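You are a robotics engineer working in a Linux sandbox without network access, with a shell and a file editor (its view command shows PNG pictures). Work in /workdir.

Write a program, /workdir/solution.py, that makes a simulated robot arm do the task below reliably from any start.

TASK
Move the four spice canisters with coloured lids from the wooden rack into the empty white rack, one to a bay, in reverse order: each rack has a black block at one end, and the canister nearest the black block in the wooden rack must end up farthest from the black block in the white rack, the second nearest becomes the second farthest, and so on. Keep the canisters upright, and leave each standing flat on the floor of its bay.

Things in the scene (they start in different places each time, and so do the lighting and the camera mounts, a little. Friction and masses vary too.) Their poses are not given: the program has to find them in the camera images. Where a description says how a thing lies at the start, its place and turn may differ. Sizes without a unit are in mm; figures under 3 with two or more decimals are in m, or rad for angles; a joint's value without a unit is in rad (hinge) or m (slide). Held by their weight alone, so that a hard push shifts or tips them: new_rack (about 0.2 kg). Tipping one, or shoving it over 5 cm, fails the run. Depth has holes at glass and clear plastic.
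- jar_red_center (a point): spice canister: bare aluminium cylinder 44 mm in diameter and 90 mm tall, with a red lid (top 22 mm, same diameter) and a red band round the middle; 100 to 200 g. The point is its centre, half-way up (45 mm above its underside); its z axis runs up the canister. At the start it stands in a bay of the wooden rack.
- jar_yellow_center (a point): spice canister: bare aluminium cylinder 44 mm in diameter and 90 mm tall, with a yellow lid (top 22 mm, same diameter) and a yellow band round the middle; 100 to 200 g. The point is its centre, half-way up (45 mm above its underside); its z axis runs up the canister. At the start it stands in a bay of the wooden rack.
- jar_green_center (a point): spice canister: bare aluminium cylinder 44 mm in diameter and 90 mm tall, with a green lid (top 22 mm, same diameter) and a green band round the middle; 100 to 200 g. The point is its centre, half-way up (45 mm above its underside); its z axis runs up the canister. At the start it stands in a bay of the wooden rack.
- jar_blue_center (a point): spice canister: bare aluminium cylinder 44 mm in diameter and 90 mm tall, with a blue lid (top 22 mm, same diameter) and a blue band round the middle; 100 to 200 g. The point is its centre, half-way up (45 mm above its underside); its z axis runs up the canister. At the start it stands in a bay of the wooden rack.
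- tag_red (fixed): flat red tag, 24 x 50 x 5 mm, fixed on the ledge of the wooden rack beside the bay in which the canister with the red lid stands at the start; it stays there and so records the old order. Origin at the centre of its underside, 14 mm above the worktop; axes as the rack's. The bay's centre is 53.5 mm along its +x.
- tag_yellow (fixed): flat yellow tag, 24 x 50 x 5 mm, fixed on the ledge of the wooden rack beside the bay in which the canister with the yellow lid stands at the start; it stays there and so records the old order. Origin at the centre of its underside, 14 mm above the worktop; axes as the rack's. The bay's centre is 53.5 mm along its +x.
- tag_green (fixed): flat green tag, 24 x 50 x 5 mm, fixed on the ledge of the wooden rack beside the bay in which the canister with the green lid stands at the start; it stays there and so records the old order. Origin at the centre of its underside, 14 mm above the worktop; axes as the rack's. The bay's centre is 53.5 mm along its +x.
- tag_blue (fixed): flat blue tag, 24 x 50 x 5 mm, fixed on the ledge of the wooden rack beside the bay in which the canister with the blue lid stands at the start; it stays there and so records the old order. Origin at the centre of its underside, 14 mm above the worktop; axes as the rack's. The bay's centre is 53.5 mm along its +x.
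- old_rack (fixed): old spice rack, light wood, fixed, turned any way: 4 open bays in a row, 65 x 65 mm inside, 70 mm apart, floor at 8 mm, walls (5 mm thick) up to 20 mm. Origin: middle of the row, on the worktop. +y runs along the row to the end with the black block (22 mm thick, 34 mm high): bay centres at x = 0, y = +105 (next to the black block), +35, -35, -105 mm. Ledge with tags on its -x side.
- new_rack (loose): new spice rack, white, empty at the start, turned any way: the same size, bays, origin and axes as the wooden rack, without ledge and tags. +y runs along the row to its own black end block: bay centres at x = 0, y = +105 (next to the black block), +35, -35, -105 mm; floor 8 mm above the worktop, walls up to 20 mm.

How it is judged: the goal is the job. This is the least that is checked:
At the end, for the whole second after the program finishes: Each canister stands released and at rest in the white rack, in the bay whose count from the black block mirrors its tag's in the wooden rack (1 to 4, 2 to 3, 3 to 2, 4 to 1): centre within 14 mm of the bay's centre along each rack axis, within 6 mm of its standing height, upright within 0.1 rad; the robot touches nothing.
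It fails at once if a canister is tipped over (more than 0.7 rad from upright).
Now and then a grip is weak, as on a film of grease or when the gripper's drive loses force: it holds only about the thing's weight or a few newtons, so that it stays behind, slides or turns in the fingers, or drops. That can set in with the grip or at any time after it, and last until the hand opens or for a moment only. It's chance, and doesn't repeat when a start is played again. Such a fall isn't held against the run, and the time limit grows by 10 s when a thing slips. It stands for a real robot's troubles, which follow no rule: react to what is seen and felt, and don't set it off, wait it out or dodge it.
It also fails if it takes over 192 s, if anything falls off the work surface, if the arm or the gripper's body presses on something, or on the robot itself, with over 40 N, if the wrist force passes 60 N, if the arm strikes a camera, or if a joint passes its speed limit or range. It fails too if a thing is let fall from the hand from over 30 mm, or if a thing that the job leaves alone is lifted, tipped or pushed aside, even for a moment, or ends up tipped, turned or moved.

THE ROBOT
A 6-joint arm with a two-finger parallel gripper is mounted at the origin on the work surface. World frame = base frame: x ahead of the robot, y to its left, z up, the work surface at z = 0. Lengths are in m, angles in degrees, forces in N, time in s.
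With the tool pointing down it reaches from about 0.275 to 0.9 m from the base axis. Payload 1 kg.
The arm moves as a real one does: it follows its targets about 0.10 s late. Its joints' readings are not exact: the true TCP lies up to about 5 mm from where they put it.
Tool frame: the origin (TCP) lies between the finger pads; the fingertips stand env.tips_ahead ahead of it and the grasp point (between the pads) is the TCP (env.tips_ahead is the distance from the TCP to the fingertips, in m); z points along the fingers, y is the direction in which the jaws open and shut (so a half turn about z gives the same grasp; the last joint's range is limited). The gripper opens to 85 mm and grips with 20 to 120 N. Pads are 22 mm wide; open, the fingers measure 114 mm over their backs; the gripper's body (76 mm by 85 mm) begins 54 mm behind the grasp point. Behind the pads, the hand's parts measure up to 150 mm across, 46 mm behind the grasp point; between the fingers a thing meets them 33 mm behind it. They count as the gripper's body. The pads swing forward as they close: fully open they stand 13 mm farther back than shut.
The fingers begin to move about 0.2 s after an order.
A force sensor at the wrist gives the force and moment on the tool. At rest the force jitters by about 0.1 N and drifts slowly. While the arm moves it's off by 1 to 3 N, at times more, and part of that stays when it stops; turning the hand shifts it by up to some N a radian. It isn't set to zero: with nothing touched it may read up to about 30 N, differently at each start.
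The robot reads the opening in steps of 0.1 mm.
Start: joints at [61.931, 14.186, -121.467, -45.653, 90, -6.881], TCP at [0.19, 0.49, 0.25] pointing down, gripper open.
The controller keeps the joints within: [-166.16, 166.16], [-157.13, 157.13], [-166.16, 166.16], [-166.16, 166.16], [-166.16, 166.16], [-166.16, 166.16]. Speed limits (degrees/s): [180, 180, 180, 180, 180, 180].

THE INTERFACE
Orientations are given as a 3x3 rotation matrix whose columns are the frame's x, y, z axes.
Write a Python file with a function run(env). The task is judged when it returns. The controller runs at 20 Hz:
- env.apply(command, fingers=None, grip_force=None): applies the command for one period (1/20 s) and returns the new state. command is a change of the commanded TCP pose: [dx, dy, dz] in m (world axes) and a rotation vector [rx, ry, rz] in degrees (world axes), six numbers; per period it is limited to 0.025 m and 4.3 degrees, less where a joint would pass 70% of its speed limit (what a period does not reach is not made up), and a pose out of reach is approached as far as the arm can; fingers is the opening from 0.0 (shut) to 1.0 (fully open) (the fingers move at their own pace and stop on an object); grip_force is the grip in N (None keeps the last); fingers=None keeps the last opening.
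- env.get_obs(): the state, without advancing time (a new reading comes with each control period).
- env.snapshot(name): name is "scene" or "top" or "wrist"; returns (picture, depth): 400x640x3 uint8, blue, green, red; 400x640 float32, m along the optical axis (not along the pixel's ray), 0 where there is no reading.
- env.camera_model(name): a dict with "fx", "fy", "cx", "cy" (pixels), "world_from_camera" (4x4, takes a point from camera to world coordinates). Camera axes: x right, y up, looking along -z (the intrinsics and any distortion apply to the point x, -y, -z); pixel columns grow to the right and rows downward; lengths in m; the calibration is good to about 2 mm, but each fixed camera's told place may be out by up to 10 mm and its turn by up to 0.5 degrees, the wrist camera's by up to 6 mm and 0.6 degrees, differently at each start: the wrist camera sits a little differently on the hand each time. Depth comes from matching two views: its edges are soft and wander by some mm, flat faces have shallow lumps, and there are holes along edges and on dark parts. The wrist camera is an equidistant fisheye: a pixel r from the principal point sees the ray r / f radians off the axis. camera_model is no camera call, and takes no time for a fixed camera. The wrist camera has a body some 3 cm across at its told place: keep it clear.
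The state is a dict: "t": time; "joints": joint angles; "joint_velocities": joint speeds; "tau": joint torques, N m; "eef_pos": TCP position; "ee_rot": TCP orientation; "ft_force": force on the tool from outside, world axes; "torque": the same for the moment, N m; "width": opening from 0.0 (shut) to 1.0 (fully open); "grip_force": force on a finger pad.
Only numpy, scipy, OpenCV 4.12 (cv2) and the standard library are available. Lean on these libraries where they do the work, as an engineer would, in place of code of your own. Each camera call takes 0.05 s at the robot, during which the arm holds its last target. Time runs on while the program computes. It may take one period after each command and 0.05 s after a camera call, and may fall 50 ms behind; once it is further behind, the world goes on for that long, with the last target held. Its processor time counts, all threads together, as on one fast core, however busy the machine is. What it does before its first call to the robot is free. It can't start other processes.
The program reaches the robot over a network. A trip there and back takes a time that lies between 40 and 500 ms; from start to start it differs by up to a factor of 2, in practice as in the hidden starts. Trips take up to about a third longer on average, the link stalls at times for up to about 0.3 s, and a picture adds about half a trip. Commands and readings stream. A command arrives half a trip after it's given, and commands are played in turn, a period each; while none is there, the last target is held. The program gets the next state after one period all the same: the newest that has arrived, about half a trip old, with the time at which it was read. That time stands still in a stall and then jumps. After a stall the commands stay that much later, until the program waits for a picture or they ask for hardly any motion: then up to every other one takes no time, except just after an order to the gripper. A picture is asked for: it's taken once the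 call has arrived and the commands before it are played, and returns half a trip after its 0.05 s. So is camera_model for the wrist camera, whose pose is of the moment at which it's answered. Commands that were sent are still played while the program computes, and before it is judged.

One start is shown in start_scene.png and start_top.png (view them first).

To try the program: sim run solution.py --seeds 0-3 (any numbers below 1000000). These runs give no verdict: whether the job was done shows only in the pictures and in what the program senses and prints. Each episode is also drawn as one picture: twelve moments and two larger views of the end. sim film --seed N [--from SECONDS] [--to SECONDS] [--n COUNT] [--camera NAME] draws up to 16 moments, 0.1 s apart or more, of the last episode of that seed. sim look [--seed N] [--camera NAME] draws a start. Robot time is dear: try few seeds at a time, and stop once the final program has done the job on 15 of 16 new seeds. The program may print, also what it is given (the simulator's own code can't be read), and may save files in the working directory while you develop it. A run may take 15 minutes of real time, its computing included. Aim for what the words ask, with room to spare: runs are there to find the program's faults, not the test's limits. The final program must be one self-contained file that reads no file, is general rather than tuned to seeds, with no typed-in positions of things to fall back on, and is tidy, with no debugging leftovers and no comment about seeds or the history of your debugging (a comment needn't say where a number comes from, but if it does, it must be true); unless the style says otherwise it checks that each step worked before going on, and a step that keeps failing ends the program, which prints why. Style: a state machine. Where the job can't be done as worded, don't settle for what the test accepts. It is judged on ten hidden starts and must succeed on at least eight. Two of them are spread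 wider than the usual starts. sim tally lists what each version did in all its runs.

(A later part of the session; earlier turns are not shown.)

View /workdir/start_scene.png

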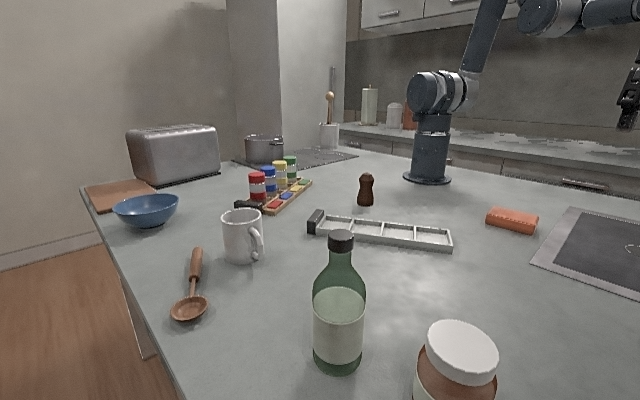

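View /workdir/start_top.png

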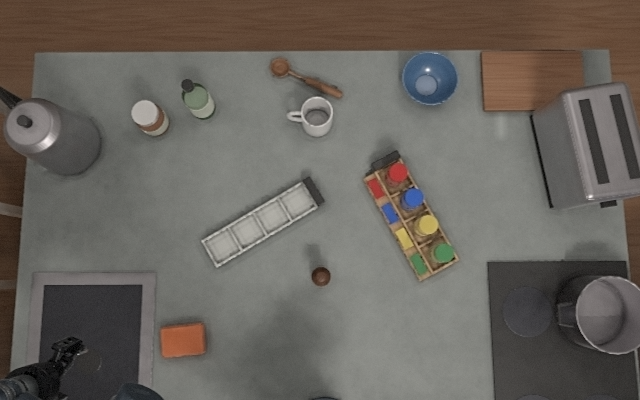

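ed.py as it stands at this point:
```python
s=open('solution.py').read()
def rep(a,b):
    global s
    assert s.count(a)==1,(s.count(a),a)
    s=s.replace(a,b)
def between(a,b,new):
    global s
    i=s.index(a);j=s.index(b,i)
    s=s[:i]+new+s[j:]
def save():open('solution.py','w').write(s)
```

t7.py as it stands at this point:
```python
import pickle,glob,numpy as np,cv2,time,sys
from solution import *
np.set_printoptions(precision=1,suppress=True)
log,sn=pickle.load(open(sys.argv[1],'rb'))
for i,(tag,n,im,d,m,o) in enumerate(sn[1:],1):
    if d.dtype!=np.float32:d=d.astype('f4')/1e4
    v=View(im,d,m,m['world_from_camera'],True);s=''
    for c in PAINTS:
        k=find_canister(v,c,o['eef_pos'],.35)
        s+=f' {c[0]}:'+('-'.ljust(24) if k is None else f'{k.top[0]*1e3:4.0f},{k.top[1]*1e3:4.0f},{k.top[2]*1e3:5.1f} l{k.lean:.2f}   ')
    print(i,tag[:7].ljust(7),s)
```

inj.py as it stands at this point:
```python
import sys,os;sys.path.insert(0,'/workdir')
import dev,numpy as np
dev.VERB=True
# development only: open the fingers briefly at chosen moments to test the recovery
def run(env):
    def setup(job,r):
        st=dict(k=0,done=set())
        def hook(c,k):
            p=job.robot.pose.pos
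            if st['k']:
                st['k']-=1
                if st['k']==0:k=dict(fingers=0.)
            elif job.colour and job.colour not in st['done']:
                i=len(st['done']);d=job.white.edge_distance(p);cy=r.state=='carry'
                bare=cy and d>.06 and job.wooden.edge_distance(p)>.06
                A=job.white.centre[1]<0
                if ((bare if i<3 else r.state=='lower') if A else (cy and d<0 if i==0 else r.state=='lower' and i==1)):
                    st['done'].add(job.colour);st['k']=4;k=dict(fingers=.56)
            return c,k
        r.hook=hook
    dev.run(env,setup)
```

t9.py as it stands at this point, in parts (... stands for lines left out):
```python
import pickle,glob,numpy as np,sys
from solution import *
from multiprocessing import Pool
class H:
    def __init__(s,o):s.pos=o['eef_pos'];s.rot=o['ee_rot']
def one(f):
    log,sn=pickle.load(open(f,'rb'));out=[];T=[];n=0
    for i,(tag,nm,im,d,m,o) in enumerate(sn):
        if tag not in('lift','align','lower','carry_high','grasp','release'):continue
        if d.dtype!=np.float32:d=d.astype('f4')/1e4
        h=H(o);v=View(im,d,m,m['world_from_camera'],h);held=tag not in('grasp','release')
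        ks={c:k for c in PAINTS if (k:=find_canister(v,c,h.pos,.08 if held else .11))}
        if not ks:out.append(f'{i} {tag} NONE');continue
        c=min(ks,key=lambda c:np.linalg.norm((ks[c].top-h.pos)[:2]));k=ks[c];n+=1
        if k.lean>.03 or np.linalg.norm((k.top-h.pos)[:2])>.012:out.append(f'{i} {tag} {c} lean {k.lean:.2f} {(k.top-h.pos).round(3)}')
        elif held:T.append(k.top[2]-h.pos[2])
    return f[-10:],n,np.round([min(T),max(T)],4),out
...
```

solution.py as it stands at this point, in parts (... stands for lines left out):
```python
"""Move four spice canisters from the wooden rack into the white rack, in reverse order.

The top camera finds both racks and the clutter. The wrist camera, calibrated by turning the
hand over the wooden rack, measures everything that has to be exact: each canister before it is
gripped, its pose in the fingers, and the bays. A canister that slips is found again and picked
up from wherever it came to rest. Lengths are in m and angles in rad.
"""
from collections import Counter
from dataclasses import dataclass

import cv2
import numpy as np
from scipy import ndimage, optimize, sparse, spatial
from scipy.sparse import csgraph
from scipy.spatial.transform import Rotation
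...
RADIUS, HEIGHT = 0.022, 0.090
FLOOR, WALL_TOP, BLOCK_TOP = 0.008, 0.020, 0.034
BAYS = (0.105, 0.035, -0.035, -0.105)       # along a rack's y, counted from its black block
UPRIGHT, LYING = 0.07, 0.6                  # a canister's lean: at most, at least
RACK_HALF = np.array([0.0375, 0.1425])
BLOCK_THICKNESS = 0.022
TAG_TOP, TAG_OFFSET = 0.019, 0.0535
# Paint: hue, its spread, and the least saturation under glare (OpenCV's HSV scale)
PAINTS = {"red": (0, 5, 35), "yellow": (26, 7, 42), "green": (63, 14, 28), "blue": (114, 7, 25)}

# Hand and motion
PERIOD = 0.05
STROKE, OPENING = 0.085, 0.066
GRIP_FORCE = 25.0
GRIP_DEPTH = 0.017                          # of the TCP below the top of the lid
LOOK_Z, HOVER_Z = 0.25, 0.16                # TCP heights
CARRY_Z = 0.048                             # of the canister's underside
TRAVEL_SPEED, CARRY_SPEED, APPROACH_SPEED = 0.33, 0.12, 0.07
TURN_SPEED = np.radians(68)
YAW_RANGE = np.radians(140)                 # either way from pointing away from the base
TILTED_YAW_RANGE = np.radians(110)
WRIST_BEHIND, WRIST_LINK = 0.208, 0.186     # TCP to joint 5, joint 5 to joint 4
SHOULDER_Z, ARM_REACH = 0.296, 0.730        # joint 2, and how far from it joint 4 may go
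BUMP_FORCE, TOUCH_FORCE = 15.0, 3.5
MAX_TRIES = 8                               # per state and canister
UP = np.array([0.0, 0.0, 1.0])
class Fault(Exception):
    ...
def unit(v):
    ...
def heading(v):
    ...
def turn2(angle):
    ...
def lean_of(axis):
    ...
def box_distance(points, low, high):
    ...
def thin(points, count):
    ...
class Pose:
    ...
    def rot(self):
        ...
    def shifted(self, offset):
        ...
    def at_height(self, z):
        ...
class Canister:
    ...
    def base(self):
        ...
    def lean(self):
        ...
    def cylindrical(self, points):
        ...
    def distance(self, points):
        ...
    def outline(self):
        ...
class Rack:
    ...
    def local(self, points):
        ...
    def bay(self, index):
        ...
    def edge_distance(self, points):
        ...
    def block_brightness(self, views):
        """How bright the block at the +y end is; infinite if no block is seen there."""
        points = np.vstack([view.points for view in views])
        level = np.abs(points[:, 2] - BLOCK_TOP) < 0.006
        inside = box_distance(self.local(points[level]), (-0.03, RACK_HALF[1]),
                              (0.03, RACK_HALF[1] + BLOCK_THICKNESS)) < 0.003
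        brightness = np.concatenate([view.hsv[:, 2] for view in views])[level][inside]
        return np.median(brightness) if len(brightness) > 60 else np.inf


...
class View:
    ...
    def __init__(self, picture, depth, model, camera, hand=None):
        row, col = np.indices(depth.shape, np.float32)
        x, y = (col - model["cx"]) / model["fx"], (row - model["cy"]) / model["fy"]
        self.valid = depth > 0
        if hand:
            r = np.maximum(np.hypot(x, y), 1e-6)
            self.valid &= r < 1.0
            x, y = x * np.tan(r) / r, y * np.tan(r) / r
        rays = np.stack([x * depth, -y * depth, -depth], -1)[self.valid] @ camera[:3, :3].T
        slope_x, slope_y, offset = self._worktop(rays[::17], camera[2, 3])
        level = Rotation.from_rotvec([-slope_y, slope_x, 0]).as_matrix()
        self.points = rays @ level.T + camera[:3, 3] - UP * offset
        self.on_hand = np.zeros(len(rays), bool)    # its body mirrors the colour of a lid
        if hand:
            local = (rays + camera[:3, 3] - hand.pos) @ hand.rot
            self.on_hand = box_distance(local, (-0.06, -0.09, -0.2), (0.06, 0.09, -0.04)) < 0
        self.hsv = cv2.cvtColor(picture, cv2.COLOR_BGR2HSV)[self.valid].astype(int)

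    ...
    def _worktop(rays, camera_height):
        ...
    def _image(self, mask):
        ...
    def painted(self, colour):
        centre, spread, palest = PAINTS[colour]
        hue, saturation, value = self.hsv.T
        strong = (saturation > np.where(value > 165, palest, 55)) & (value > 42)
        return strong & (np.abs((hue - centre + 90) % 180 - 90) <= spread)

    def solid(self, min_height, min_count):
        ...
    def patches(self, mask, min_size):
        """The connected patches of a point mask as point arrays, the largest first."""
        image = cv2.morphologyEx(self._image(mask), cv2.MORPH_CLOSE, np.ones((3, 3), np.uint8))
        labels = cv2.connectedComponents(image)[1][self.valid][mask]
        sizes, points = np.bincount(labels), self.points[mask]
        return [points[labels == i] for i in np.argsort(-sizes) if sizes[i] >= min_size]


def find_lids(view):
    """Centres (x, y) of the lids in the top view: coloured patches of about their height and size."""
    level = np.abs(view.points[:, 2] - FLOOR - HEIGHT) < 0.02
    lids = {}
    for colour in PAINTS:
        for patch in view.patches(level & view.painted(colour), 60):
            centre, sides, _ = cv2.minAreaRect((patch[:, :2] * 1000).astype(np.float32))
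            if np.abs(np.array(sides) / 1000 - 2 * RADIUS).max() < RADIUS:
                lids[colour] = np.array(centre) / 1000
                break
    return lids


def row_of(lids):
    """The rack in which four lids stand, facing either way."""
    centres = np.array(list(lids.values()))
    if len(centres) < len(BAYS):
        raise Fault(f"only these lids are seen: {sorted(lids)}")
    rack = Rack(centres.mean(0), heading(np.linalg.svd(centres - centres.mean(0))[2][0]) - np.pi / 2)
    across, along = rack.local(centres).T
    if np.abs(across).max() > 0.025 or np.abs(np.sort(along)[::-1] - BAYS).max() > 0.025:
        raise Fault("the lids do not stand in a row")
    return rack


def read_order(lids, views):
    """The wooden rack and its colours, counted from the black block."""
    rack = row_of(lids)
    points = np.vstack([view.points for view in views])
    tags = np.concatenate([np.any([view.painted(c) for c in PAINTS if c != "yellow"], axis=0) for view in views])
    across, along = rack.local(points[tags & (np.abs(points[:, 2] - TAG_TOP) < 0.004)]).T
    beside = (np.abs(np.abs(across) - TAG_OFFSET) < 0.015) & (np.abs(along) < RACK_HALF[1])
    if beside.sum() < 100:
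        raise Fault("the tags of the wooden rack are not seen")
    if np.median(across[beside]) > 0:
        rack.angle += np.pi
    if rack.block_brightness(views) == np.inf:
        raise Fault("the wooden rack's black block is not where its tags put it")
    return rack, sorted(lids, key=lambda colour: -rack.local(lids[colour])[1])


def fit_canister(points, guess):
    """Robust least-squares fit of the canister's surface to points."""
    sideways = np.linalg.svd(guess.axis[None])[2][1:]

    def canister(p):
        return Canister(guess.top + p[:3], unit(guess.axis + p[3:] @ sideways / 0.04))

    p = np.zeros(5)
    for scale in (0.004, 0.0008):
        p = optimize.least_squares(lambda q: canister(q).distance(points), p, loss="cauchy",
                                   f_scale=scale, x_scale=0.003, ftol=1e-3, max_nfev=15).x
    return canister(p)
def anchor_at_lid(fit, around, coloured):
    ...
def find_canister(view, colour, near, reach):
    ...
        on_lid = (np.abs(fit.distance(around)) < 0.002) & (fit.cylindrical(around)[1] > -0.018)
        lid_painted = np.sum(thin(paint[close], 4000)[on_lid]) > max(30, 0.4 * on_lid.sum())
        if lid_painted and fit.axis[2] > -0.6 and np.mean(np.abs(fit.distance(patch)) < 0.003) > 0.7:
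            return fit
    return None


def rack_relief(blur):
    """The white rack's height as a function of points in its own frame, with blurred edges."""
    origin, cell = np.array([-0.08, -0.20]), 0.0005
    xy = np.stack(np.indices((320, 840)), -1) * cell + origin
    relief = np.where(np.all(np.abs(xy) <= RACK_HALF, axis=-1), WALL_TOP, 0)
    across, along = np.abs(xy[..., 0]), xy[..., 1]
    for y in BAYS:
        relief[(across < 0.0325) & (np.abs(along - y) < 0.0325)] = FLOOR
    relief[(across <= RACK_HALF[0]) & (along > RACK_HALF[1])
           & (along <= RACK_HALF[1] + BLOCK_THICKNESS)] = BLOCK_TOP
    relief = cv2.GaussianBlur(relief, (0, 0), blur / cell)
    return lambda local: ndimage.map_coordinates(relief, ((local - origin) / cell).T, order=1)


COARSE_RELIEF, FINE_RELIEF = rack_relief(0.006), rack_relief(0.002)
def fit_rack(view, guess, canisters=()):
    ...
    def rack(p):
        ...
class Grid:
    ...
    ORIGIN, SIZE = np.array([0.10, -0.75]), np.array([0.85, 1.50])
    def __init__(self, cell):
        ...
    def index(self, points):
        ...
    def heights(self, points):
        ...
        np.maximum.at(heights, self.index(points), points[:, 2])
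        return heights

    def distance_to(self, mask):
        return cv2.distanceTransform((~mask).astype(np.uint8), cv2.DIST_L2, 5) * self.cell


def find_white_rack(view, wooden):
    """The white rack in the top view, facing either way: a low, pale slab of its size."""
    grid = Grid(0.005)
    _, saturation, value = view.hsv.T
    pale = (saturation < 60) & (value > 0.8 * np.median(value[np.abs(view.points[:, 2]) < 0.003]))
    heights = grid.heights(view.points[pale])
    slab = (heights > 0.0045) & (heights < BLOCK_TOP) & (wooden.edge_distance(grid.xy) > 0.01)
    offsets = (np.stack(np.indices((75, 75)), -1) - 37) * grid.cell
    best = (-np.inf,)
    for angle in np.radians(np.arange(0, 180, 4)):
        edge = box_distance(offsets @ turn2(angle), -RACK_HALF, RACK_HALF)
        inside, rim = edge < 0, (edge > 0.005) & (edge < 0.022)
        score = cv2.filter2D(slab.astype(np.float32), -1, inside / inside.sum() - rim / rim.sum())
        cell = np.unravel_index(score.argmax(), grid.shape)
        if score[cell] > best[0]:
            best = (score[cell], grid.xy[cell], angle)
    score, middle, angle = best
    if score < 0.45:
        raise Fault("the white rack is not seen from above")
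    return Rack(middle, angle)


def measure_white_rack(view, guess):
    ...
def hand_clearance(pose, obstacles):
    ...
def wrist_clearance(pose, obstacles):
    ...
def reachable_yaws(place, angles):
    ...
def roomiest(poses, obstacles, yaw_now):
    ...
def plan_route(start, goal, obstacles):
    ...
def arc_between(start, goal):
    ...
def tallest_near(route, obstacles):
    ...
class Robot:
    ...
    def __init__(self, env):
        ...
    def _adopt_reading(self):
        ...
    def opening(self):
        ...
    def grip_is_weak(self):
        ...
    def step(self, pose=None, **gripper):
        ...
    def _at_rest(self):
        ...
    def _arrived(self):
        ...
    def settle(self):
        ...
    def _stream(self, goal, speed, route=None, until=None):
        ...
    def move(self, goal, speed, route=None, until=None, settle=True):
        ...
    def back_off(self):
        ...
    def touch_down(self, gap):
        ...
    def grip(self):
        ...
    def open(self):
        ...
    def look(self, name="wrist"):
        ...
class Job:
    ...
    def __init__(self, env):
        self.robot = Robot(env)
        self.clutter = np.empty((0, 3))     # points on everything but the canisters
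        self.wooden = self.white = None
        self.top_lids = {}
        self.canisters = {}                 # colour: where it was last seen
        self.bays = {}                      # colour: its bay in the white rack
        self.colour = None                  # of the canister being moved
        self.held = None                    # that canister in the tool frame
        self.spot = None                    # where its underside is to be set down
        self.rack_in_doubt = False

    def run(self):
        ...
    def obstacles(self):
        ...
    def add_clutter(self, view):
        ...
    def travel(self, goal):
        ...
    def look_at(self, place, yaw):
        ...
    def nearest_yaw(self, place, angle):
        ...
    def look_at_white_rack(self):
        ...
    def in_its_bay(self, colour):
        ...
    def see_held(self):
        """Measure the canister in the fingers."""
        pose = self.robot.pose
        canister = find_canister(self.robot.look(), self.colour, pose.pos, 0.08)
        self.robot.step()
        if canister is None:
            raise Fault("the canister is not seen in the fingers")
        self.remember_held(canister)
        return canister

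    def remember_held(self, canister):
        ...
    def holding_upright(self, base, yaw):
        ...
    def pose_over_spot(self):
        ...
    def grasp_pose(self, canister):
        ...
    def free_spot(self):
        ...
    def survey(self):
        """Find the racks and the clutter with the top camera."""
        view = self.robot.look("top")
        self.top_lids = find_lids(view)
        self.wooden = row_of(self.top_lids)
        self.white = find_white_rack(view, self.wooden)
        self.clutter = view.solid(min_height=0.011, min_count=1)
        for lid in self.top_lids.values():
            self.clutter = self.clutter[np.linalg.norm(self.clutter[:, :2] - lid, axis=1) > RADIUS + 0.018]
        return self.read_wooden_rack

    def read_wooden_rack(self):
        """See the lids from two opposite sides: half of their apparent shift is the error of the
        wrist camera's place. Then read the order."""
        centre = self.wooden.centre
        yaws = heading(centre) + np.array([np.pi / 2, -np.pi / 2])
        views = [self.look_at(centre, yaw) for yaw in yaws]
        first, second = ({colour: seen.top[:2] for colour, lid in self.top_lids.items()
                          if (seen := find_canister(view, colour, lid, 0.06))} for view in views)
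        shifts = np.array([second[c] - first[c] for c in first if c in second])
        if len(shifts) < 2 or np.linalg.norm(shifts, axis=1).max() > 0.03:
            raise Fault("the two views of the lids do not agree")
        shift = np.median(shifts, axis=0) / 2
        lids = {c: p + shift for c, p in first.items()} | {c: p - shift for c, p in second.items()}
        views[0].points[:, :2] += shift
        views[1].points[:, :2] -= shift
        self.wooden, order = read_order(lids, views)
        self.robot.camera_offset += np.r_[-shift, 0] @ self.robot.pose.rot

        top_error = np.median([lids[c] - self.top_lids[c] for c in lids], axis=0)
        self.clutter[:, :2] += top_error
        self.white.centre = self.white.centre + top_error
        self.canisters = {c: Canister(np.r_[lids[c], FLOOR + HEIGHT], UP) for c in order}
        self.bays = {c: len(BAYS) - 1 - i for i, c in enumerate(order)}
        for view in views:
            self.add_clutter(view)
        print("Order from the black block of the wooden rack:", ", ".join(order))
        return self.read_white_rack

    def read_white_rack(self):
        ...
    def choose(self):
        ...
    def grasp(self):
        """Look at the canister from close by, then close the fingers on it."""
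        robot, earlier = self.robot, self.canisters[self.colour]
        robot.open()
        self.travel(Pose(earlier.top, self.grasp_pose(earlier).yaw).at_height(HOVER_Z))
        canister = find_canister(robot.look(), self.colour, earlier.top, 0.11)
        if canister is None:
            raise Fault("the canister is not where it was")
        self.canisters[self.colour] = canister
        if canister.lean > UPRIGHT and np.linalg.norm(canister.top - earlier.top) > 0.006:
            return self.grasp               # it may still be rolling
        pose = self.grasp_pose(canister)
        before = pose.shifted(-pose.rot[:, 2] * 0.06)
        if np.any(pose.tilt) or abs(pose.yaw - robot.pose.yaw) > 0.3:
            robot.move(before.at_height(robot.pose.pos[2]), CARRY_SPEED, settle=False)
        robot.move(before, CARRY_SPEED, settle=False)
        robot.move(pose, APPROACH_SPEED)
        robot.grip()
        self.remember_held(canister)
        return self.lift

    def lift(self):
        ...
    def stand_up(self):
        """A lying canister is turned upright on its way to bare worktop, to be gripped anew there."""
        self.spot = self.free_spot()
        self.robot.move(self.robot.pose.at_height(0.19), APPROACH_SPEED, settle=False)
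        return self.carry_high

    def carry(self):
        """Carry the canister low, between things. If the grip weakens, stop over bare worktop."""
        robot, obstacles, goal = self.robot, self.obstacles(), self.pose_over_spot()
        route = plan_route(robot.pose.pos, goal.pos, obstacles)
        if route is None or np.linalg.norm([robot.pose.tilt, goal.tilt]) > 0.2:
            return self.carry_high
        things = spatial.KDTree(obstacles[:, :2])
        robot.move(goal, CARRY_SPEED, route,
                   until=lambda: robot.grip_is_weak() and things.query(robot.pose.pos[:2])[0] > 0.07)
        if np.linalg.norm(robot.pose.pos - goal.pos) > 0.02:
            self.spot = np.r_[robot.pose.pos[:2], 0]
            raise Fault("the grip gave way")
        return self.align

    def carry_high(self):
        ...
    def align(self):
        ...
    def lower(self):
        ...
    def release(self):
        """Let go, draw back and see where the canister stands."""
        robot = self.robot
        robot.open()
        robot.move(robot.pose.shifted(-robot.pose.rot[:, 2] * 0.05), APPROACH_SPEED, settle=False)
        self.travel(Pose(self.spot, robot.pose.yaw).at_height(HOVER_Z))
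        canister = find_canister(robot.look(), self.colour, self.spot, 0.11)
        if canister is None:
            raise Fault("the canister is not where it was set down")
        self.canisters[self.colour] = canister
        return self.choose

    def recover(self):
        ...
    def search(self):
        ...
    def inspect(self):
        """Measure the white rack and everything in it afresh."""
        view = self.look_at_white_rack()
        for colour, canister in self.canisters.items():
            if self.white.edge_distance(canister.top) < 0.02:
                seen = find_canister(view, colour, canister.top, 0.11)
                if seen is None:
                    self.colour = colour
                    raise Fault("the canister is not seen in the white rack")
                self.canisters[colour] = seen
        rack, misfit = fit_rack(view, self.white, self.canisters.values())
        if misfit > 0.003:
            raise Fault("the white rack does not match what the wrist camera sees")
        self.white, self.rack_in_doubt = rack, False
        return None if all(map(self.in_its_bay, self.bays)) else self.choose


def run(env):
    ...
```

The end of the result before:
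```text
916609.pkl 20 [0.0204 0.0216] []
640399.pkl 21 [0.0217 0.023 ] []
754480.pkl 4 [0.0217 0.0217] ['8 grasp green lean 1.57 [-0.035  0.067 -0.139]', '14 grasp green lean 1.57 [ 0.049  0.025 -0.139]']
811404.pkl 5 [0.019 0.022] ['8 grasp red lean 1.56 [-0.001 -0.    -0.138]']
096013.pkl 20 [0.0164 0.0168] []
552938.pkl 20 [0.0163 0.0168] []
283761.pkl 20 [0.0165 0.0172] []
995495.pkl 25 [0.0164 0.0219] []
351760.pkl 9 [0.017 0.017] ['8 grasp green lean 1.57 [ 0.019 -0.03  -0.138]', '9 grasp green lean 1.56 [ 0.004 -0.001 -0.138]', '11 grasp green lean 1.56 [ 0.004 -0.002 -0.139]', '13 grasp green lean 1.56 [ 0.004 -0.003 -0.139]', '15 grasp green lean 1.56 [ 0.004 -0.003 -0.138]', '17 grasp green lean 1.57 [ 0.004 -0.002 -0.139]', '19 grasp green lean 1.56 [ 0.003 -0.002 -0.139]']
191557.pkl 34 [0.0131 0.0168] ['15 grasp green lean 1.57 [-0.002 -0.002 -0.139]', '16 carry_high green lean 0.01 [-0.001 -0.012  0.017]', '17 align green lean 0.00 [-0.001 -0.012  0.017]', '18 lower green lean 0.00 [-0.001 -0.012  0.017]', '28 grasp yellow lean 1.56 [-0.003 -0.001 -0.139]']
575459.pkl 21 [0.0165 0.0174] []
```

```bash
cd /workdir; sim run solution.py --seeds 206; sim run solution.py --seeds 300-303; sim run solution.py --seeds 304-307
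```

```text
seed 206: ran (104.12 s, 3.65 s of it while the program computed)
  peaks (forces smoothed over 0.04 s; joint_speed as a share of its limit): {'wrist_N': 10.32, 'joint_speed': 0.43}
  printed:
    Order from the black block of the wooden rack: yellow, green, red, blue
    101.9 s: all four canisters stand in their bays.
seed 206 drawn, picture: /workdir/pics/film_27_206.png
1 run
seed 300: ran (98.97 s, 3.22 s of it while the program computed)
  peaks (forces smoothed over 0.04 s; joint_speed as a share of its limit): {'wrist_N': 7.96, 'joint_speed': 0.48}
  printed:
    Order from the black block of the wooden rack: green, blue, yellow, red
    96.9 s: all four canisters stand in their bays.
seed 301: ran (109.33 s, 4.43 s of it while the program computed)
  peaks (forces smoothed over 0.04 s; joint_speed as a share of its limit): {'wrist_N': 9.15, 'joint_speed': 0.4}
  printed:
    Order from the black block of the wooden rack: red, yellow, blue, green
    77.2 s, grasp, green: the canister is not where it was
    81.1 s, grasp, green: the canister is not where it was
    85.2 s, grasp, green: the canister is not where it was
    89.2 s, grasp, green: the canister is not where it was
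    93.2 s, grasp, green: the canister is not where it was
    97.1 s, grasp, green: the canister is not where it was
    101.1 s, grasp, green: the canister is not where it was
    105.1 s, grasp, green: the canister is not where it was
    Giving up after 8 tries of grasp: the canister is not where it was.
seed 302: ran (91.28 s, 3.14 s of it while the program computed)
  peaks (forces smoothed over 0.04 s; joint_speed as a share of its limit): {'wrist_N': 7.94, 'joint_speed': 0.39}
  printed:
    Order from the black block of the wooden rack: blue, yellow, red, green
    89.2 s: all four canisters stand in their bays.
seed 303: ran (100.57 s, 2.98 s of it while the program computed)
  peaks (forces smoothed over 0.04 s; joint_speed as a share of its limit): {'wrist_N': 9.68, 'joint_speed': 0.41}
  printed:
    Order from the black block of the wooden rack: red, green, yellow, blue
    98.5 s: all four canisters stand in their bays.
seed 300 drawn, picture: /workdir/pics/film_31_300.png
seed 301 drawn, picture: /workdir/pics/film_31_301.png
seed 302 drawn, picture: /workdir/pics/film_31_302.png
seed 303 drawn, picture: /workdir/pics/film_31_303.png
4 run
seed 304: ran (134.87 s, 5.37 s of it while the program computed)
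  peaks (forces smoothed over 0.04 s; joint_speed as a share of its limit): {'wrist_N': 8.6, 'joint_speed': 0.51}
  printed:
    Order from the black block of the wooden rack: blue, yellow, red, green
    66.0 s, lift, red: the grip gave way
    101.9 s, lift, green: the grip gave way
    132.4 s: all four canisters stand in their bays.
seed 305: ran (114.77 s, 3.68 s of it while the program computed)
  peaks (forces smoothed over 0.04 s; joint_speed as a share of its limit): {'wrist_N': 6.34, 'joint_speed': 0.41}
  printed:
    Order from the black block of the wooden rack: yellow, blue, green, red
    112.7 s: all four canisters stand in their bays.
seed 306: ran (103.88 s, 3.85 s of it while the program computed)
  peaks (forces smoothed over 0.04 s; joint_speed as a share of its limit): {'wrist_N': 11.04, 'joint_speed': 0.42}
  printed:
    Order from the black block of the wooden rack: blue, yellow, red, green
    101.7 s: all four canisters stand in their bays.
seed 307: ran (99.42 s, 4.1 s of it while the program computed)
  peaks (forces smoothed over 0.04 s; joint_speed as a share of its limit): {'wrist_N': 11.2, 'joint_speed': 0.46}
  printed:
    Order from the black block of the wooden rack: yellow, red, blue, green
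    97.2 s: all four canisters stand in their bays.
seed 304 drawn, picture: /workdir/pics/film_35_304.png
seed 305 drawn, picture: /workdir/pics/film_35_305.png
seed 306 drawn, picture: /workdir/pics/film_35_306.png
seed 307 drawn, picture: /workdir/pics/film_35_307.png
4 run
```

```bash
cd /workdir; sim film --seed 301 --from 74 --to 82 --n 8 --camera wrist; sim run dev.py --seeds 301 | head -20
```

View /workdir/pics/part_5_301.png

```text
picture: /workdir/pics/part_5_301.png
seed 301: ran (119.8 s, 6.11 s of it while the program computed)
  peaks (forces smoothed over 0.04 s; joint_speed as a share of its limit): {'wrist_N': 9.23, 'joint_speed': 0.4}
  printed:
    Order from the black block of the wooden rack: red, yellow, blue, green
      9.7 read_wooden_rack None cam [ 3.1 -1.6  0. ]
      13.2 read_white_rack None [450.4 232.8] 195.3
    62.1 s, lift, blue: the grip gave way
    87.2 s, grasp, green: the canister is not where it was
      89.5 search green [512.7 -19.2   8.4] lean 0.016
    91.2 s, grasp, green: the canister is not where it was
      93.5 search green [512.5 -19.5   8.3] lean 0.013
    95.4 s, grasp, green: the canister is not where it was
      97.8 search green [511.8 -20.2   8.4] lean 0.007
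    99.4 s, grasp, green: the canister is not where it was
      101.7 search green [512.2 -20.3   8.4] lean 0.005
    103.4 s, grasp, green: the canister is not where it was
      105.8 search green [512.5 -20.5   8.4] lean 0.001
    107.5 s, grasp, green: the canister is not where it was
      109.9 search green [512.2 -20.3   8.4] lean 0.004
    111.6 s, grasp, green: the canister is not where it was
```

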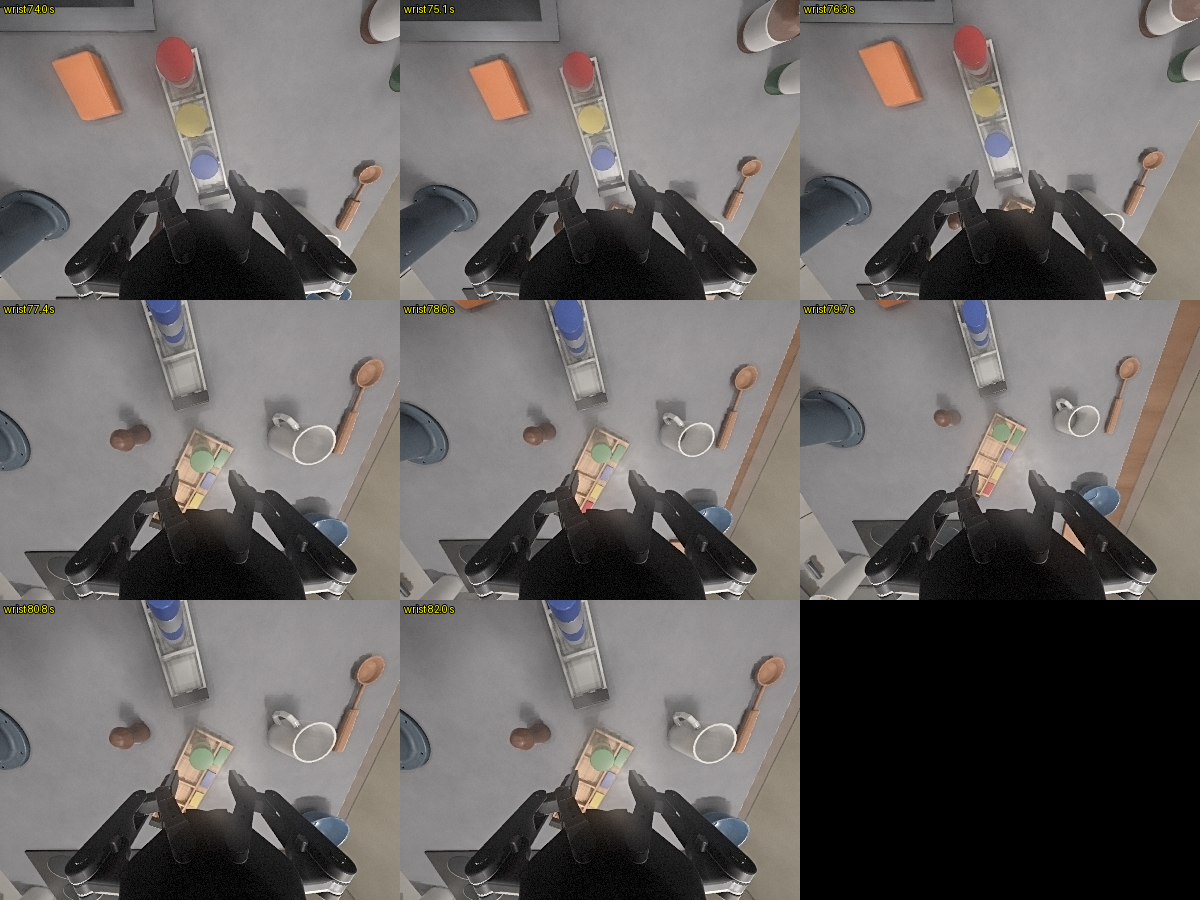

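```bash
cd /workdir; ls -t data | head -3; cat > t10.py <<'E'
import pickle,glob,numpy as np,cv2,os
from solution import *
class H:
    def __init__(s,o):s.pos=o['eef_pos'];s.rot=o['ee_rot']
f=max(glob.glob('data/r*.pkl'),key=os.path.getmtime);log,sn=pickle.load(open(f,'rb'));print(f,len(sn))
rows=[]
for i,(tag,n,im,d,m,o) in enumerate(sn[:26]):
    if n!='wrist' or tag not in('grasp','lift','release','align'):continue
    h=H(o);v=View(im,d.astype('f4')/1e4,m,m['world_from_camera'],h)
    z=.098 if tag in('grasp','release') else h.pos[2]+.017
    k=(np.linalg.norm(v.points[:,:2]-h.pos[:2],axis=1)<.015)&(abs(v.points[:,2]-z)<.003)
    print(i,tag,np.percentile(v.hsv[k],[10,50,90],axis=0).T.tolist(),{c:round(v.painted(c)[k].mean(),2) for c in PAINTS})
    if tag=='grasp':rows.append(im[100:340,200:440])
cv2.imwrite('m.png',np.hstack(rows[:6]))
E
python3 t10.py
```

View /workdir/m.png

```text
r9069905362337.pkl
r8222630575459.pkl
r7478039191557.pkl
data/r9069905362337.pkl 37
4 grasp [[1.0, 2.0, 4.0], [117.0, 120.0, 123.0], [137.0, 155.0, 173.0]] {'red': np.float64(1.0), 'yellow': np.float64(0.0), 'green': np.float64(0.0), 'blue': np.float64(0.0)}
5 lift [[1.0, 2.0, 3.0], [118.0, 127.0, 139.0], [106.0, 113.0, 145.0]] {'red': np.float64(1.0), 'yellow': np.float64(0.0), 'green': np.float64(0.0), 'blue': np.float64(0.0)}
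6 align [[0.0, 1.0, 1.0], [111.0, 126.0, 145.0], [121.0, 134.0, 166.0]] {'red': np.float64(1.0), 'yellow': np.float64(0.0), 'green': np.float64(0.0), 'blue': np.float64(0.0)}
7 release [[1.0, 1.0, 1.0], [106.0, 109.0, 111.0], [166.0, 171.0, 177.0]] {'red': np.float64(1.0), 'yellow': np.float64(0.0), 'green': np.float64(0.0), 'blue': np.float64(0.0)}
8 grasp [[22.0, 23.0, 23.0], [106.0, 108.0, 109.0], [172.0, 193.0, 201.0]] {'red': np.float64(0.0), 'yellow': np.float64(1.0), 'green': np.float64(0.0), 'blue': np.float64(0.0)}
9 lift [[22.0, 23.0, 23.0], [110.0, 115.0, 120.0], [128.0, 134.0, 177.0]] {'red': np.float64(0.0), 'yellow': np.float64(1.0), 'green': np.float64(0.0), 'blue': np.float64(0.0)}
10 align [[23.0, 23.0, 23.0], [85.0, 94.0, 104.0], [174.0, 185.0, 190.0]] {'red': np.float64(0.0), 'yellow': np.float64(1.0), 'green': np.float64(0.0), 'blue': np.float64(0.0)}
11 release [[22.0, 23.0, 23.0], [86.0, 92.0, 96.0], [183.0, 186.0, 191.0]] {'red': np.float64(0.0), 'yellow': np.float64(1.0), 'green': np.float64(0.0), 'blue': np.float64(0.0)}
12 grasp [[119.0, 120.0, 122.0], [50.0, 58.0, 64.0], [157.0, 163.0, 170.0]] {'red': np.float64(0.0), 'yellow': np.float64(0.0), 'green': np.float64(0.0), 'blue': np.float64(0.77)}
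13 lift [[115.0, 117.0, 119.0], [56.0, 74.0, 96.0], [127.0, 166.0, 176.0]] {'red': np.float64(0.0), 'yellow': np.float64(0.0), 'green': np.float64(0.0), 'blue': np.float64(0.92)}
14 align [[115.0, 116.0, 119.0], [56.0, 74.0, 96.0], [127.0, 166.0, 177.0]] {'red': np.float64(0.0), 'yellow': np.float64(0.0), 'green': np.float64(0.0), 'blue': np.float64(0.91)}
16 release [[119.0, 120.0, 122.0], [50.0, 57.0, 64.0], [157.0, 162.0, 170.0]] {'red': np.float64(0.0), 'yellow': np.float64(0.0), 'green': np.float64(0.0), 'blue': np.float64(0.71)}
17 grasp [[119.0, 120.0, 122.0], [50.0, 57.0, 64.0], [157.0, 162.0, 170.0]] {'red': np.float64(0.0), 'yellow': np.float64(0.0), 'green': np.float64(0.0), 'blue': np.float64(0.71)}
18 lift [[115.0, 116.0, 118.0], [61.0, 76.0, 97.0], [125.0, 162.0, 172.0]] {'red': np.float64(0.0), 'yellow': np.float64(0.0), 'green': np.float64(0.0), 'blue': np.float64(0.99)}
19 align [[114.0, 115.0, 116.0], [61.0, 80.0, 100.0], [139.0, 150.0, 155.0]] {'red': np.float64(0.0), 'yellow': np.float64(0.0), 'green': np.float64(0.0), 'blue': np.float64(0.96)}
20 release [[115.0, 116.0, 116.0], [65.0, 71.0, 75.0], [150.0, 154.0, 159.0]] {'red': np.float64(0.0), 'yellow': np.float64(0.0), 'green': np.float64(0.0), 'blue': np.float64(1.0)}
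21 grasp [[48.0, 50.0, 52.0], [45.0, 50.0, 54.0], [145.0, 151.0, 160.0]] {'red': np.float64(0.0), 'yellow': np.float64(0.0), 'green': np.float64(0.02), 'blue': np.float64(0.0)}
23 grasp [[47.0, 50.0, 52.0], [45.0, 51.0, 55.0], [145.0, 151.0, 160.0]] {'red': np.float64(0.0), 'yellow': np.float64(0.0), 'green': np.float64(0.04), 'blue': np.float64(0.0)}
25 grasp [[47.0, 50.0, 52.0], [44.0, 51.0, 55.0], [145.0, 151.0, 160.0]] {'red': np.float64(0.0), 'yellow': np.float64(0.0), 'green': np.float64(0.05), 'blue': np.float64(0.0)}
```

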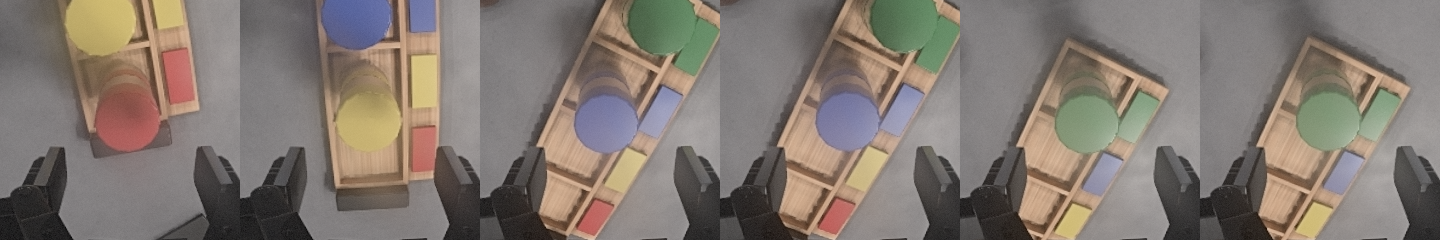

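```bash
cd /workdir; python3 - <<'E'
from ed import *
rep("from collections import Counter","import itertools\nfrom collections import Counter")
between("# Paint: hue","\n\n# Hand and motion",'''# Paint: hue, its spread, and the least saturation under glare or haze (OpenCV's HSV scale)
PAINTS = {"red": (178, 8, 35), "yellow": (27, 8, 42), "green": (60, 20, 28), "blue": (120, 13, 27)}''')
rep("np.where(value > 165, palest, 55)","np.interp(value, (90, 145), (55, palest))")
between("def find_lids","    points = np.vstack([view.points for view in views])\n    tags",'''def row_of(lids):
    """A rack, facing either way, along three or four lids; None if they are not spaced like its bays."""
    centres = np.array(list(lids.values()))
    if len(centres) < 3:
        return None
    rack = Rack(centres.mean(0), heading(np.linalg.svd(centres - centres.mean(0))[2][0]) - np.pi / 2)
    across, along = rack.local(centres).T
    gaps = np.diff(np.sort(along)) / (BAYS[0] - BAYS[1])
    in_bays = gaps.min() > 0.5 and np.round(gaps).sum() < len(BAYS)
    return rack if in_bays and np.abs(across).max() < 0.02 else None


def find_lids(view):
    """Centres (x, y) of the lids in the top view: a row of coloured patches of about their height
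    and size. One lid may be missing."""
    level = np.abs(view.points[:, 2] - FLOOR - HEIGHT) < 0.02
    candidates = []
    for colour in PAINTS:
        boxes = [cv2.minAreaRect((patch[:, :2] * 1000).astype(np.float32))
                 for patch in view.patches(level & view.painted(colour), 60)]
        candidates += [(colour, np.array(centre) / 1000) for centre, sides, _ in boxes
                       if np.abs(np.array(sides) / 1000 - 2 * RADIUS).max() < RADIUS]
    for count in (4, 3):
        for lids in map(dict, itertools.combinations(candidates, count)):
            if len(lids) == count and row_of(lids):
                return lids
    raise Fault("no row of lids is seen from above")


def read_order(lids, views):
    """The colours in the wooden rack, counted from its black block."""
    rack = row_of(lids)
    if len(lids) < len(BAYS) or rack is None:
        raise Fault(f"no full row of lids is seen, only {sorted(lids)}")
''')
rep("    return rack, sorted(lids","    return sorted(lids")
rep('''def rack_relief''','''def track_canister(view, colour, expected):
    """A canister whose pose is roughly known; or None. If glare or haze hides its colour, its
    shape will do: the face of a lid on the expected axis, with a barrel below."""
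    canister = find_canister(view, colour, expected.top, 0.11)
    if canister:
        return canister
    points = view.points[(view.points[:, 2] > WALL_TOP + 0.003) & ~view.on_hand & (view.hsv[:, 2] > 50)]
    radial, along = expected.cylindrical(points)
    face = (radial < RADIUS / 2) & (np.abs(along) < 0.04)
    if face.sum() < 50:
        return None
    fit = Canister(expected.top + expected.axis * np.median(along[face]), expected.axis)
    for band in (0.010, 0.003):
        fit = fit_canister(thin(points[np.abs(fit.distance(points)) < band], 900), fit)
    radial, along = fit.cylindrical(points)
    on_face = np.abs(along[(radial < RADIUS - 0.003) & (np.abs(along) < 0.04)]) < 0.002
    on_barrel = (np.abs(radial - RADIUS) < 0.002) & (along < -0.01) & (along > -HEIGHT)
    return fit if on_face.sum() > max(200, 0.9 * len(on_face)) and on_barrel.sum() > 50 else None


def rack_relief''')
rep("def find_white_rack(view, wooden):","def find_white_rack(view):")
rep(" & (wooden.edge_distance(grid.xy) > 0.01)","")
rep("self.wooden = self.white = None","self.white = None")
between("        self.wooden = row_of(self.top_lids)","        return self.read_wooden_rack",'''        self.white = find_white_rack(view)
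        self.clutter = view.solid(min_height=0.011, min_count=1)
''')
rep("centre = self.wooden.centre","centre = row_of(self.top_lids).centre")
rep('''        first, second = ({colour: seen.top[:2] for colour, lid in self.top_lids.items()
                          if (seen := find_canister(view, colour, lid, 0.06))} for view in views)
''','''        first, second = (standing_lids(view, centre) for view in views)
''')
rep('''def track_canister''','''def standing_lids(view, centre):
    """Centres (x, y) of the lids of the canisters that stand in a rack round `centre`."""
    found = {colour: find_canister(view, colour, centre, 0.19) for colour in PAINTS}
    return {colour: canister.top[:2] for colour, canister in found.items()
            if canister and canister.lean < 2 * UPRIGHT and abs(canister.base[2] - FLOOR) < 0.006}


def track_canister''')
rep("self.wooden, order = read_order","order = read_order")
rep('''        top_error = np.median([lids[c] - self.top_lids[c] for c in lids], axis=0)
        self.clutter[:, :2] += top_error
''','''        top_error = np.median([lids[c] - lid for c, lid in self.top_lids.items()], axis=0)
        self.clutter[:, :2] += top_error
        for lid in lids.values():
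            self.clutter = self.clutter[np.linalg.norm(self.clutter[:, :2] - lid, axis=1) > RADIUS + 0.018]
''')
rep("canister = find_canister(self.robot.look(), self.colour, pose.pos, 0.08)","expected = Canister(pose.pos + pose.rot @ self.held.top, pose.rot @ self.held.axis)\n        canister = track_canister(self.robot.look(), self.colour, expected)")
rep("find_canister(robot.look(), self.colour, earlier.top, 0.11)","track_canister(robot.look(), self.colour, earlier)")
rep("find_canister(robot.look(), self.colour, self.spot, 0.11)","track_canister(robot.look(), self.colour, Canister(self.spot + UP * HEIGHT, UP))")
rep("find_canister(view, colour, canister.top, 0.11)","track_canister(view, colour, canister)")
rep("bool)    # its body mirrors the colour of a lid","bool)    # the hand's body mirrors the colour of a lid")
save()
E
cat > t11.py <<'E'
import pickle,glob,numpy as np,sys,io,contextlib
import solution as S
from solution import *
from multiprocessing import Pool
class H:
    def __init__(s,o):s.pos=o['eef_pos'];s.rot=o['ee_rot']
class Env:
    def __init__(s,sn):s.sn=sn;s.i=-1
    def get_obs(s):return s.sn[0][5]
    def snapshot(s,n):s.i+=1;return s.sn[s.i][2:4]
    def camera_model(s,n):return s.sn[s.i][4]
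def one(f):
    log,sn=pickle.load(open(f,'rb'));sn=[(a,b,c,d if d.dtype==np.float32 else d.astype('f4')/1e4,e,o) for a,b,c,d,e,o in sn]
    res=[]
    for blind in (None,'green','red'):      # survey, also with one lid hidden from the top camera
        j=Job(Env(sn));j.travel=lambda g:setattr(j.robot,'pose',g);pt=View.painted
        if blind:View.painted=lambda s,c:pt(s,c)&(c!=blind)
        j.survey();View.painted=pt
        if blind:
            it=iter(sn[1:4]);j.travel=lambda g:setattr(j.robot,'pose',Pose(next(it)[5]['eef_pos'],g.yaw))
        with contextlib.redirect_stdout(io.StringIO()):j.read_wooden_rack();j.read_white_rack()
        res.append(''.join(c[0] for c in j.bays)+f'{j.white.centre.round(3)}')
    out=[];E=[];rng=np.random.default_rng(0)
    for i,(tag,nm,im,d,m,o) in enumerate(sn):
        if tag not in('lift','align','lower','carry_high','grasp','release'):continue
        h=H(o);v=View(im,d,m,m['world_from_camera'],h)
        ks={c:k for c in PAINTS if (k:=find_canister(v,c,h.pos,.11))}
        if not ks:out.append(f'{i} {tag} NONE');continue
        c=min(ks,key=lambda c:np.linalg.norm((ks[c].top-h.pos)[:2]));k=ks[c]
        if k.lean>1.4:continue
        if k.lean>.03 or np.linalg.norm((k.top-h.pos)[:2])>.014:out.append(f'{i} {tag} {c} lean {k.lean:.2f} {(k.top-h.pos).round(3)}')
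        v.painted=lambda c:np.zeros(len(v.points),bool)
        t=track_canister(v,c,Canister(k.top+rng.uniform(-1,1,3)*(.004,.004,.012),UP))
        if t is None:out.append(f'{i} {tag} blind-miss')
        else:E.append([np.linalg.norm(t.top-k.top),np.linalg.norm(t.base-k.base)])
        if tag=='release' and track_canister(v,c,Canister(k.top+h.rot[:,1]*.06,UP)):out.append(f'{i} ghost')
    return f[-10:],res,len(E),np.max(E,0).round(4),out
with Pool(4) as p:
    for r in p.map(one,sorted(glob.glob('data/r*.pkl'))):print(*r)
E
OMP_NUM_THREADS=1 python3 t11.py; OMP_NUM_THREADS=1 python3 t7.py data/r9069905362337.pkl 2>&1 | tail -3
```

```text
916609.pkl ['yrbg[0.456 0.329]', 'yrbg[0.456 0.329]', 'yrbg[0.456 0.329]'] 20 [0.0002 0.0004] []
640399.pkl ['rgyb[ 0.463 -0.089]', 'rgyb[ 0.463 -0.089]', 'rgyb[ 0.463 -0.089]'] 21 [0.0003 0.0003] []
754480.pkl ['grby[ 0.561 -0.209]', 'grby[ 0.561 -0.21 ]', 'grby[ 0.561 -0.21 ]'] 2 [0.0002 0.0003] []
811404.pkl ['rbyg[0.565 0.107]', 'rbyg[0.565 0.107]', 'rbyg[0.565 0.107]'] 4 [0.0004 0.0004] []
096013.pkl ['rygb[0.596 0.132]', 'rygb[0.596 0.132]', 'rygb[0.596 0.133]'] 20 [0.0003 0.0006] []
552938.pkl ['rygb[0.552 0.15 ]', 'rygb[0.552 0.15 ]', 'rygb[0.552 0.15 ]'] 20 [0.0003 0.0003] []
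283761.pkl ['brgy[ 0.386 -0.251]', 'brgy[ 0.386 -0.251]', 'brgy[ 0.386 -0.251]'] 20 [0.0003 0.0003] []
995495.pkl ['byrg[ 0.517 -0.239]', 'byrg[ 0.518 -0.239]', 'byrg[ 0.517 -0.239]'] 25 [0.0004 0.0004] []
351760.pkl ['gbyr[0.614 0.204]', 'gbyr[0.614 0.203]', 'gbyr[0.614 0.204]'] 2 [0.0001 0.0001] []
191557.pkl ['bgyr[ 0.512 -0.11 ]', 'bgyr[ 0.512 -0.11 ]', 'bgyr[ 0.512 -0.11 ]'] 32 [0.0005 0.0005] []
575459.pkl ['ygrb[ 0.457 -0.231]', 'ygrb[ 0.457 -0.231]', 'ygrb[ 0.457 -0.231]'] 21 [0.0005 0.0005] []
362337.pkl ['rybg[0.451 0.233]', 'rybg[0.45  0.233]', 'rybg[0.451 0.233]'] 25 [0.0004 0.0004] []
    local = (rays + camera[:3, 3] - hand.pos) @ hand.rot
                                    ^^^^^^^^
AttributeError: 'bool' object has no attribute 'pos'
```

```bash
cd /workdir; sim run solution.py --seeds 301; sim run inj.py --seeds 5 | grep -v -E '^ +[0-9.]+ (lift|carry|recover) '
```

```text
seed 301: ran (117.17 s, 4.84 s of it while the program computed)
  peaks (forces smoothed over 0.04 s; joint_speed as a share of its limit): {'wrist_N': 8.95, 'joint_speed': 0.44}
  printed:
    Order from the black block of the wooden rack: red, yellow, blue, green
    21.0 s, lift, red: the grip gave way
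    73.6 s, lift, blue: the grip gave way
    115.1 s: all four canisters stand in their bays.
seed 301 drawn, picture: /workdir/pics/film_37_301.png
1 run
seed 5: stopped at 24.72 s: the program stopped with an error, or used up its computing time (24.72 s, 1.78 s of it while the program computed)
  peaks (forces smoothed over 0.04 s; joint_speed as a share of its limit): {'wrist_N': 2.86, 'joint_speed': 0.39}
  printed:
    Traceback (most recent call last):
      File "/workdir/inj.py", line 21, in run
        dev.run(env,setup)
        ~~~~~~~^^^^^^^^^^^
      File "/workdir/dev.py", line 39, in run
        try:job.run()
            ~~~~~~~^^
      File "/workdir/solution.py", line 690, in run
        state = state()
      File "/workdir/dev.py", line 25, in g
        try:return f()
                   ~^^
      File "/workdir/solution.py", line 892, in carry
        robot.move(goal, CARRY_SPEED, route,
        ~~~~~~~~~~^^^^^^^^^^^^^^^^^^^^^^^^^^
      File "/workdir/solution.py", line 602, in move
        self._stream(goal, speed, route, until)
        ~~~~~~~~~~~~^^^^^^^^^^^^^^^^^^^^^^^^^^^
      File "/workdir/solution.py", line 593, in _stream
        self.step(Pose(pos, start.yaw + s * (goal.yaw - start.yaw), start.tilt + s * tilt_change))
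        ~~~~~~~~~^^^^^^^^^^^^^^^^^^^^^^^^^^^^^^^^^^^^^^^^^^^^^^^^^^^^^^^^^^^^^^^^^^^^^^^^^^^^^^^^^
      File "/workdir/solution.py", line 561, in step
        self.state = self.env.apply(np.r_[pose.pos - self.pose.pos, turn], **gripper)
                     ~~~~~~~~~~~~~~^^^^^^^^^^^^^^^^^^^^^^^^^^^^^^^^^^^^^^^^^^^^^^^^^^
      File "/workdir/dev.py", line 9, in apply
        if s.hook:c,k=s.hook(c,k)
                      ~~~~~~^^^^^
      File "/workdir/inj.py", line 15, in hook
        bare=cy and d>.06 and job.wooden.edge_distance(p)>.06
                              ^^^^^^^^^^
    AttributeError: 'Job' object has no attribute 'wooden'
      0.0 survey None 
    Order from the black block of the wooden rack: green, blue, yellow, red
      10.7 read_wooden_rack None cam [-3.5 -3.8  0. ]
      14.8 read_white_rack None [613.6 203.8] 196.3
      22.3 grasp green dF[1.9 1.7 1.6] z0.082 room 27 j6 -43
    data/r210271113766.pkl min room 26.50181420842453
seed 5 drawn, picture: /workdir/pics/film_38_5.png
1 run
```

```bash
cd /workdir; sed -i 's/bare=cy and .*/bare=False/' inj.py; sim run inj.py --seeds 5 | grep -v -E '^ +[0-9.]+ (lift|carry|recover) '
```

```text
seed 5: ran (56.67 s, 2.41 s of it while the program computed)
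  peaks (forces smoothed over 0.04 s; joint_speed as a share of its limit): {'wrist_N': 2.64, 'joint_speed': 0.39}
  printed:
      0.0 survey None 
    Order from the black block of the wooden rack: green, blue, yellow, red
      10.4 read_wooden_rack None cam [-3.1 -3.8  0. ]
      14.3 read_white_rack None [614.  203.7] 196.4
      21.6 grasp green dF[1.6 1.7 2. ] z0.082 room 27 j6 -42
    29.2 s, carry, green: the canister slipped out of the fingers
      32.0 search green [715.  119.6  21.4] lean 1.567
      34.1 inspect green [614.9 204. ] 196.2 green[-72.6 214. ]z21.4 l1.567  blue[223.4 436.8]z8.0 l0.000  yellow[300.9 366.5]z8.0 l0.000  red[363.3 289.8]z8.0 l0.000
      35.0 grasp green dF[0. 0. 0.] z0.250 room 42 j6 -4
    35.0 s, grasp, green: there is no pose with room for the hand
      36.8 search green [690.8  68.2  19.9] lean 1.544
      38.7 inspect green [615.1 204.5] 196.3 green[-34.4 257. ]z19.9 l1.544  blue[224.3 436.9]z8.0 l0.000  yellow[301.8 366.5]z8.0 l0.000  red[364.2 289.7]z8.0 l0.000
      41.4 grasp green dF[2.  1.5 1.6] z0.160 room 32 j6 -27
      42.3 grasp green dF[0. 0. 0.] z0.160 room 32 j6 -27
    42.3 s, grasp, green: there is no pose with room for the hand
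      44.2 search green [727.8  93.   21.4] lean 1.567
      45.1 grasp green dF[0. 0. 0.] z0.250 room 32 j6 -28
    45.1 s, grasp, green: there is no pose with room for the hand
      47.0 search green [729.6  93.3  21.4] lean 1.565
      49.6 inspect green [614.8 204.3] 196.2 green[-79.3 243.6]z21.4 l1.565  blue[223.5 437.1]z8.0 l0.000  yellow[301.  366.8]z8.0 l0.000  red[363.4 290.1]z8.0 l0.000
      50.4 grasp green dF[0. 0. 0.] z0.250 room 32 j6 -4
    50.4 s, grasp, green: there is no pose with room for the hand
      52.4 search green [689.3  69.9  21. ] lean 1.560
      54.3 inspect green [615.  204.5] 196.3 green[-33.5 255. ]z21.0 l1.560  blue[224.3 436.9]z8.0 l0.000  yellow[301.8 366.5]z8.0 l0.000  red[364.2 289.7]z8.0 l0.000
    Giving up after 8 tries of choose: there is no pose with room for the hand.
    data/r302020471375.pkl min room 26.50181420842453
seed 5 drawn, picture: /workdir/pics/film_39_5.png
1 run
```

View /workdir/pics/film_39_5.png

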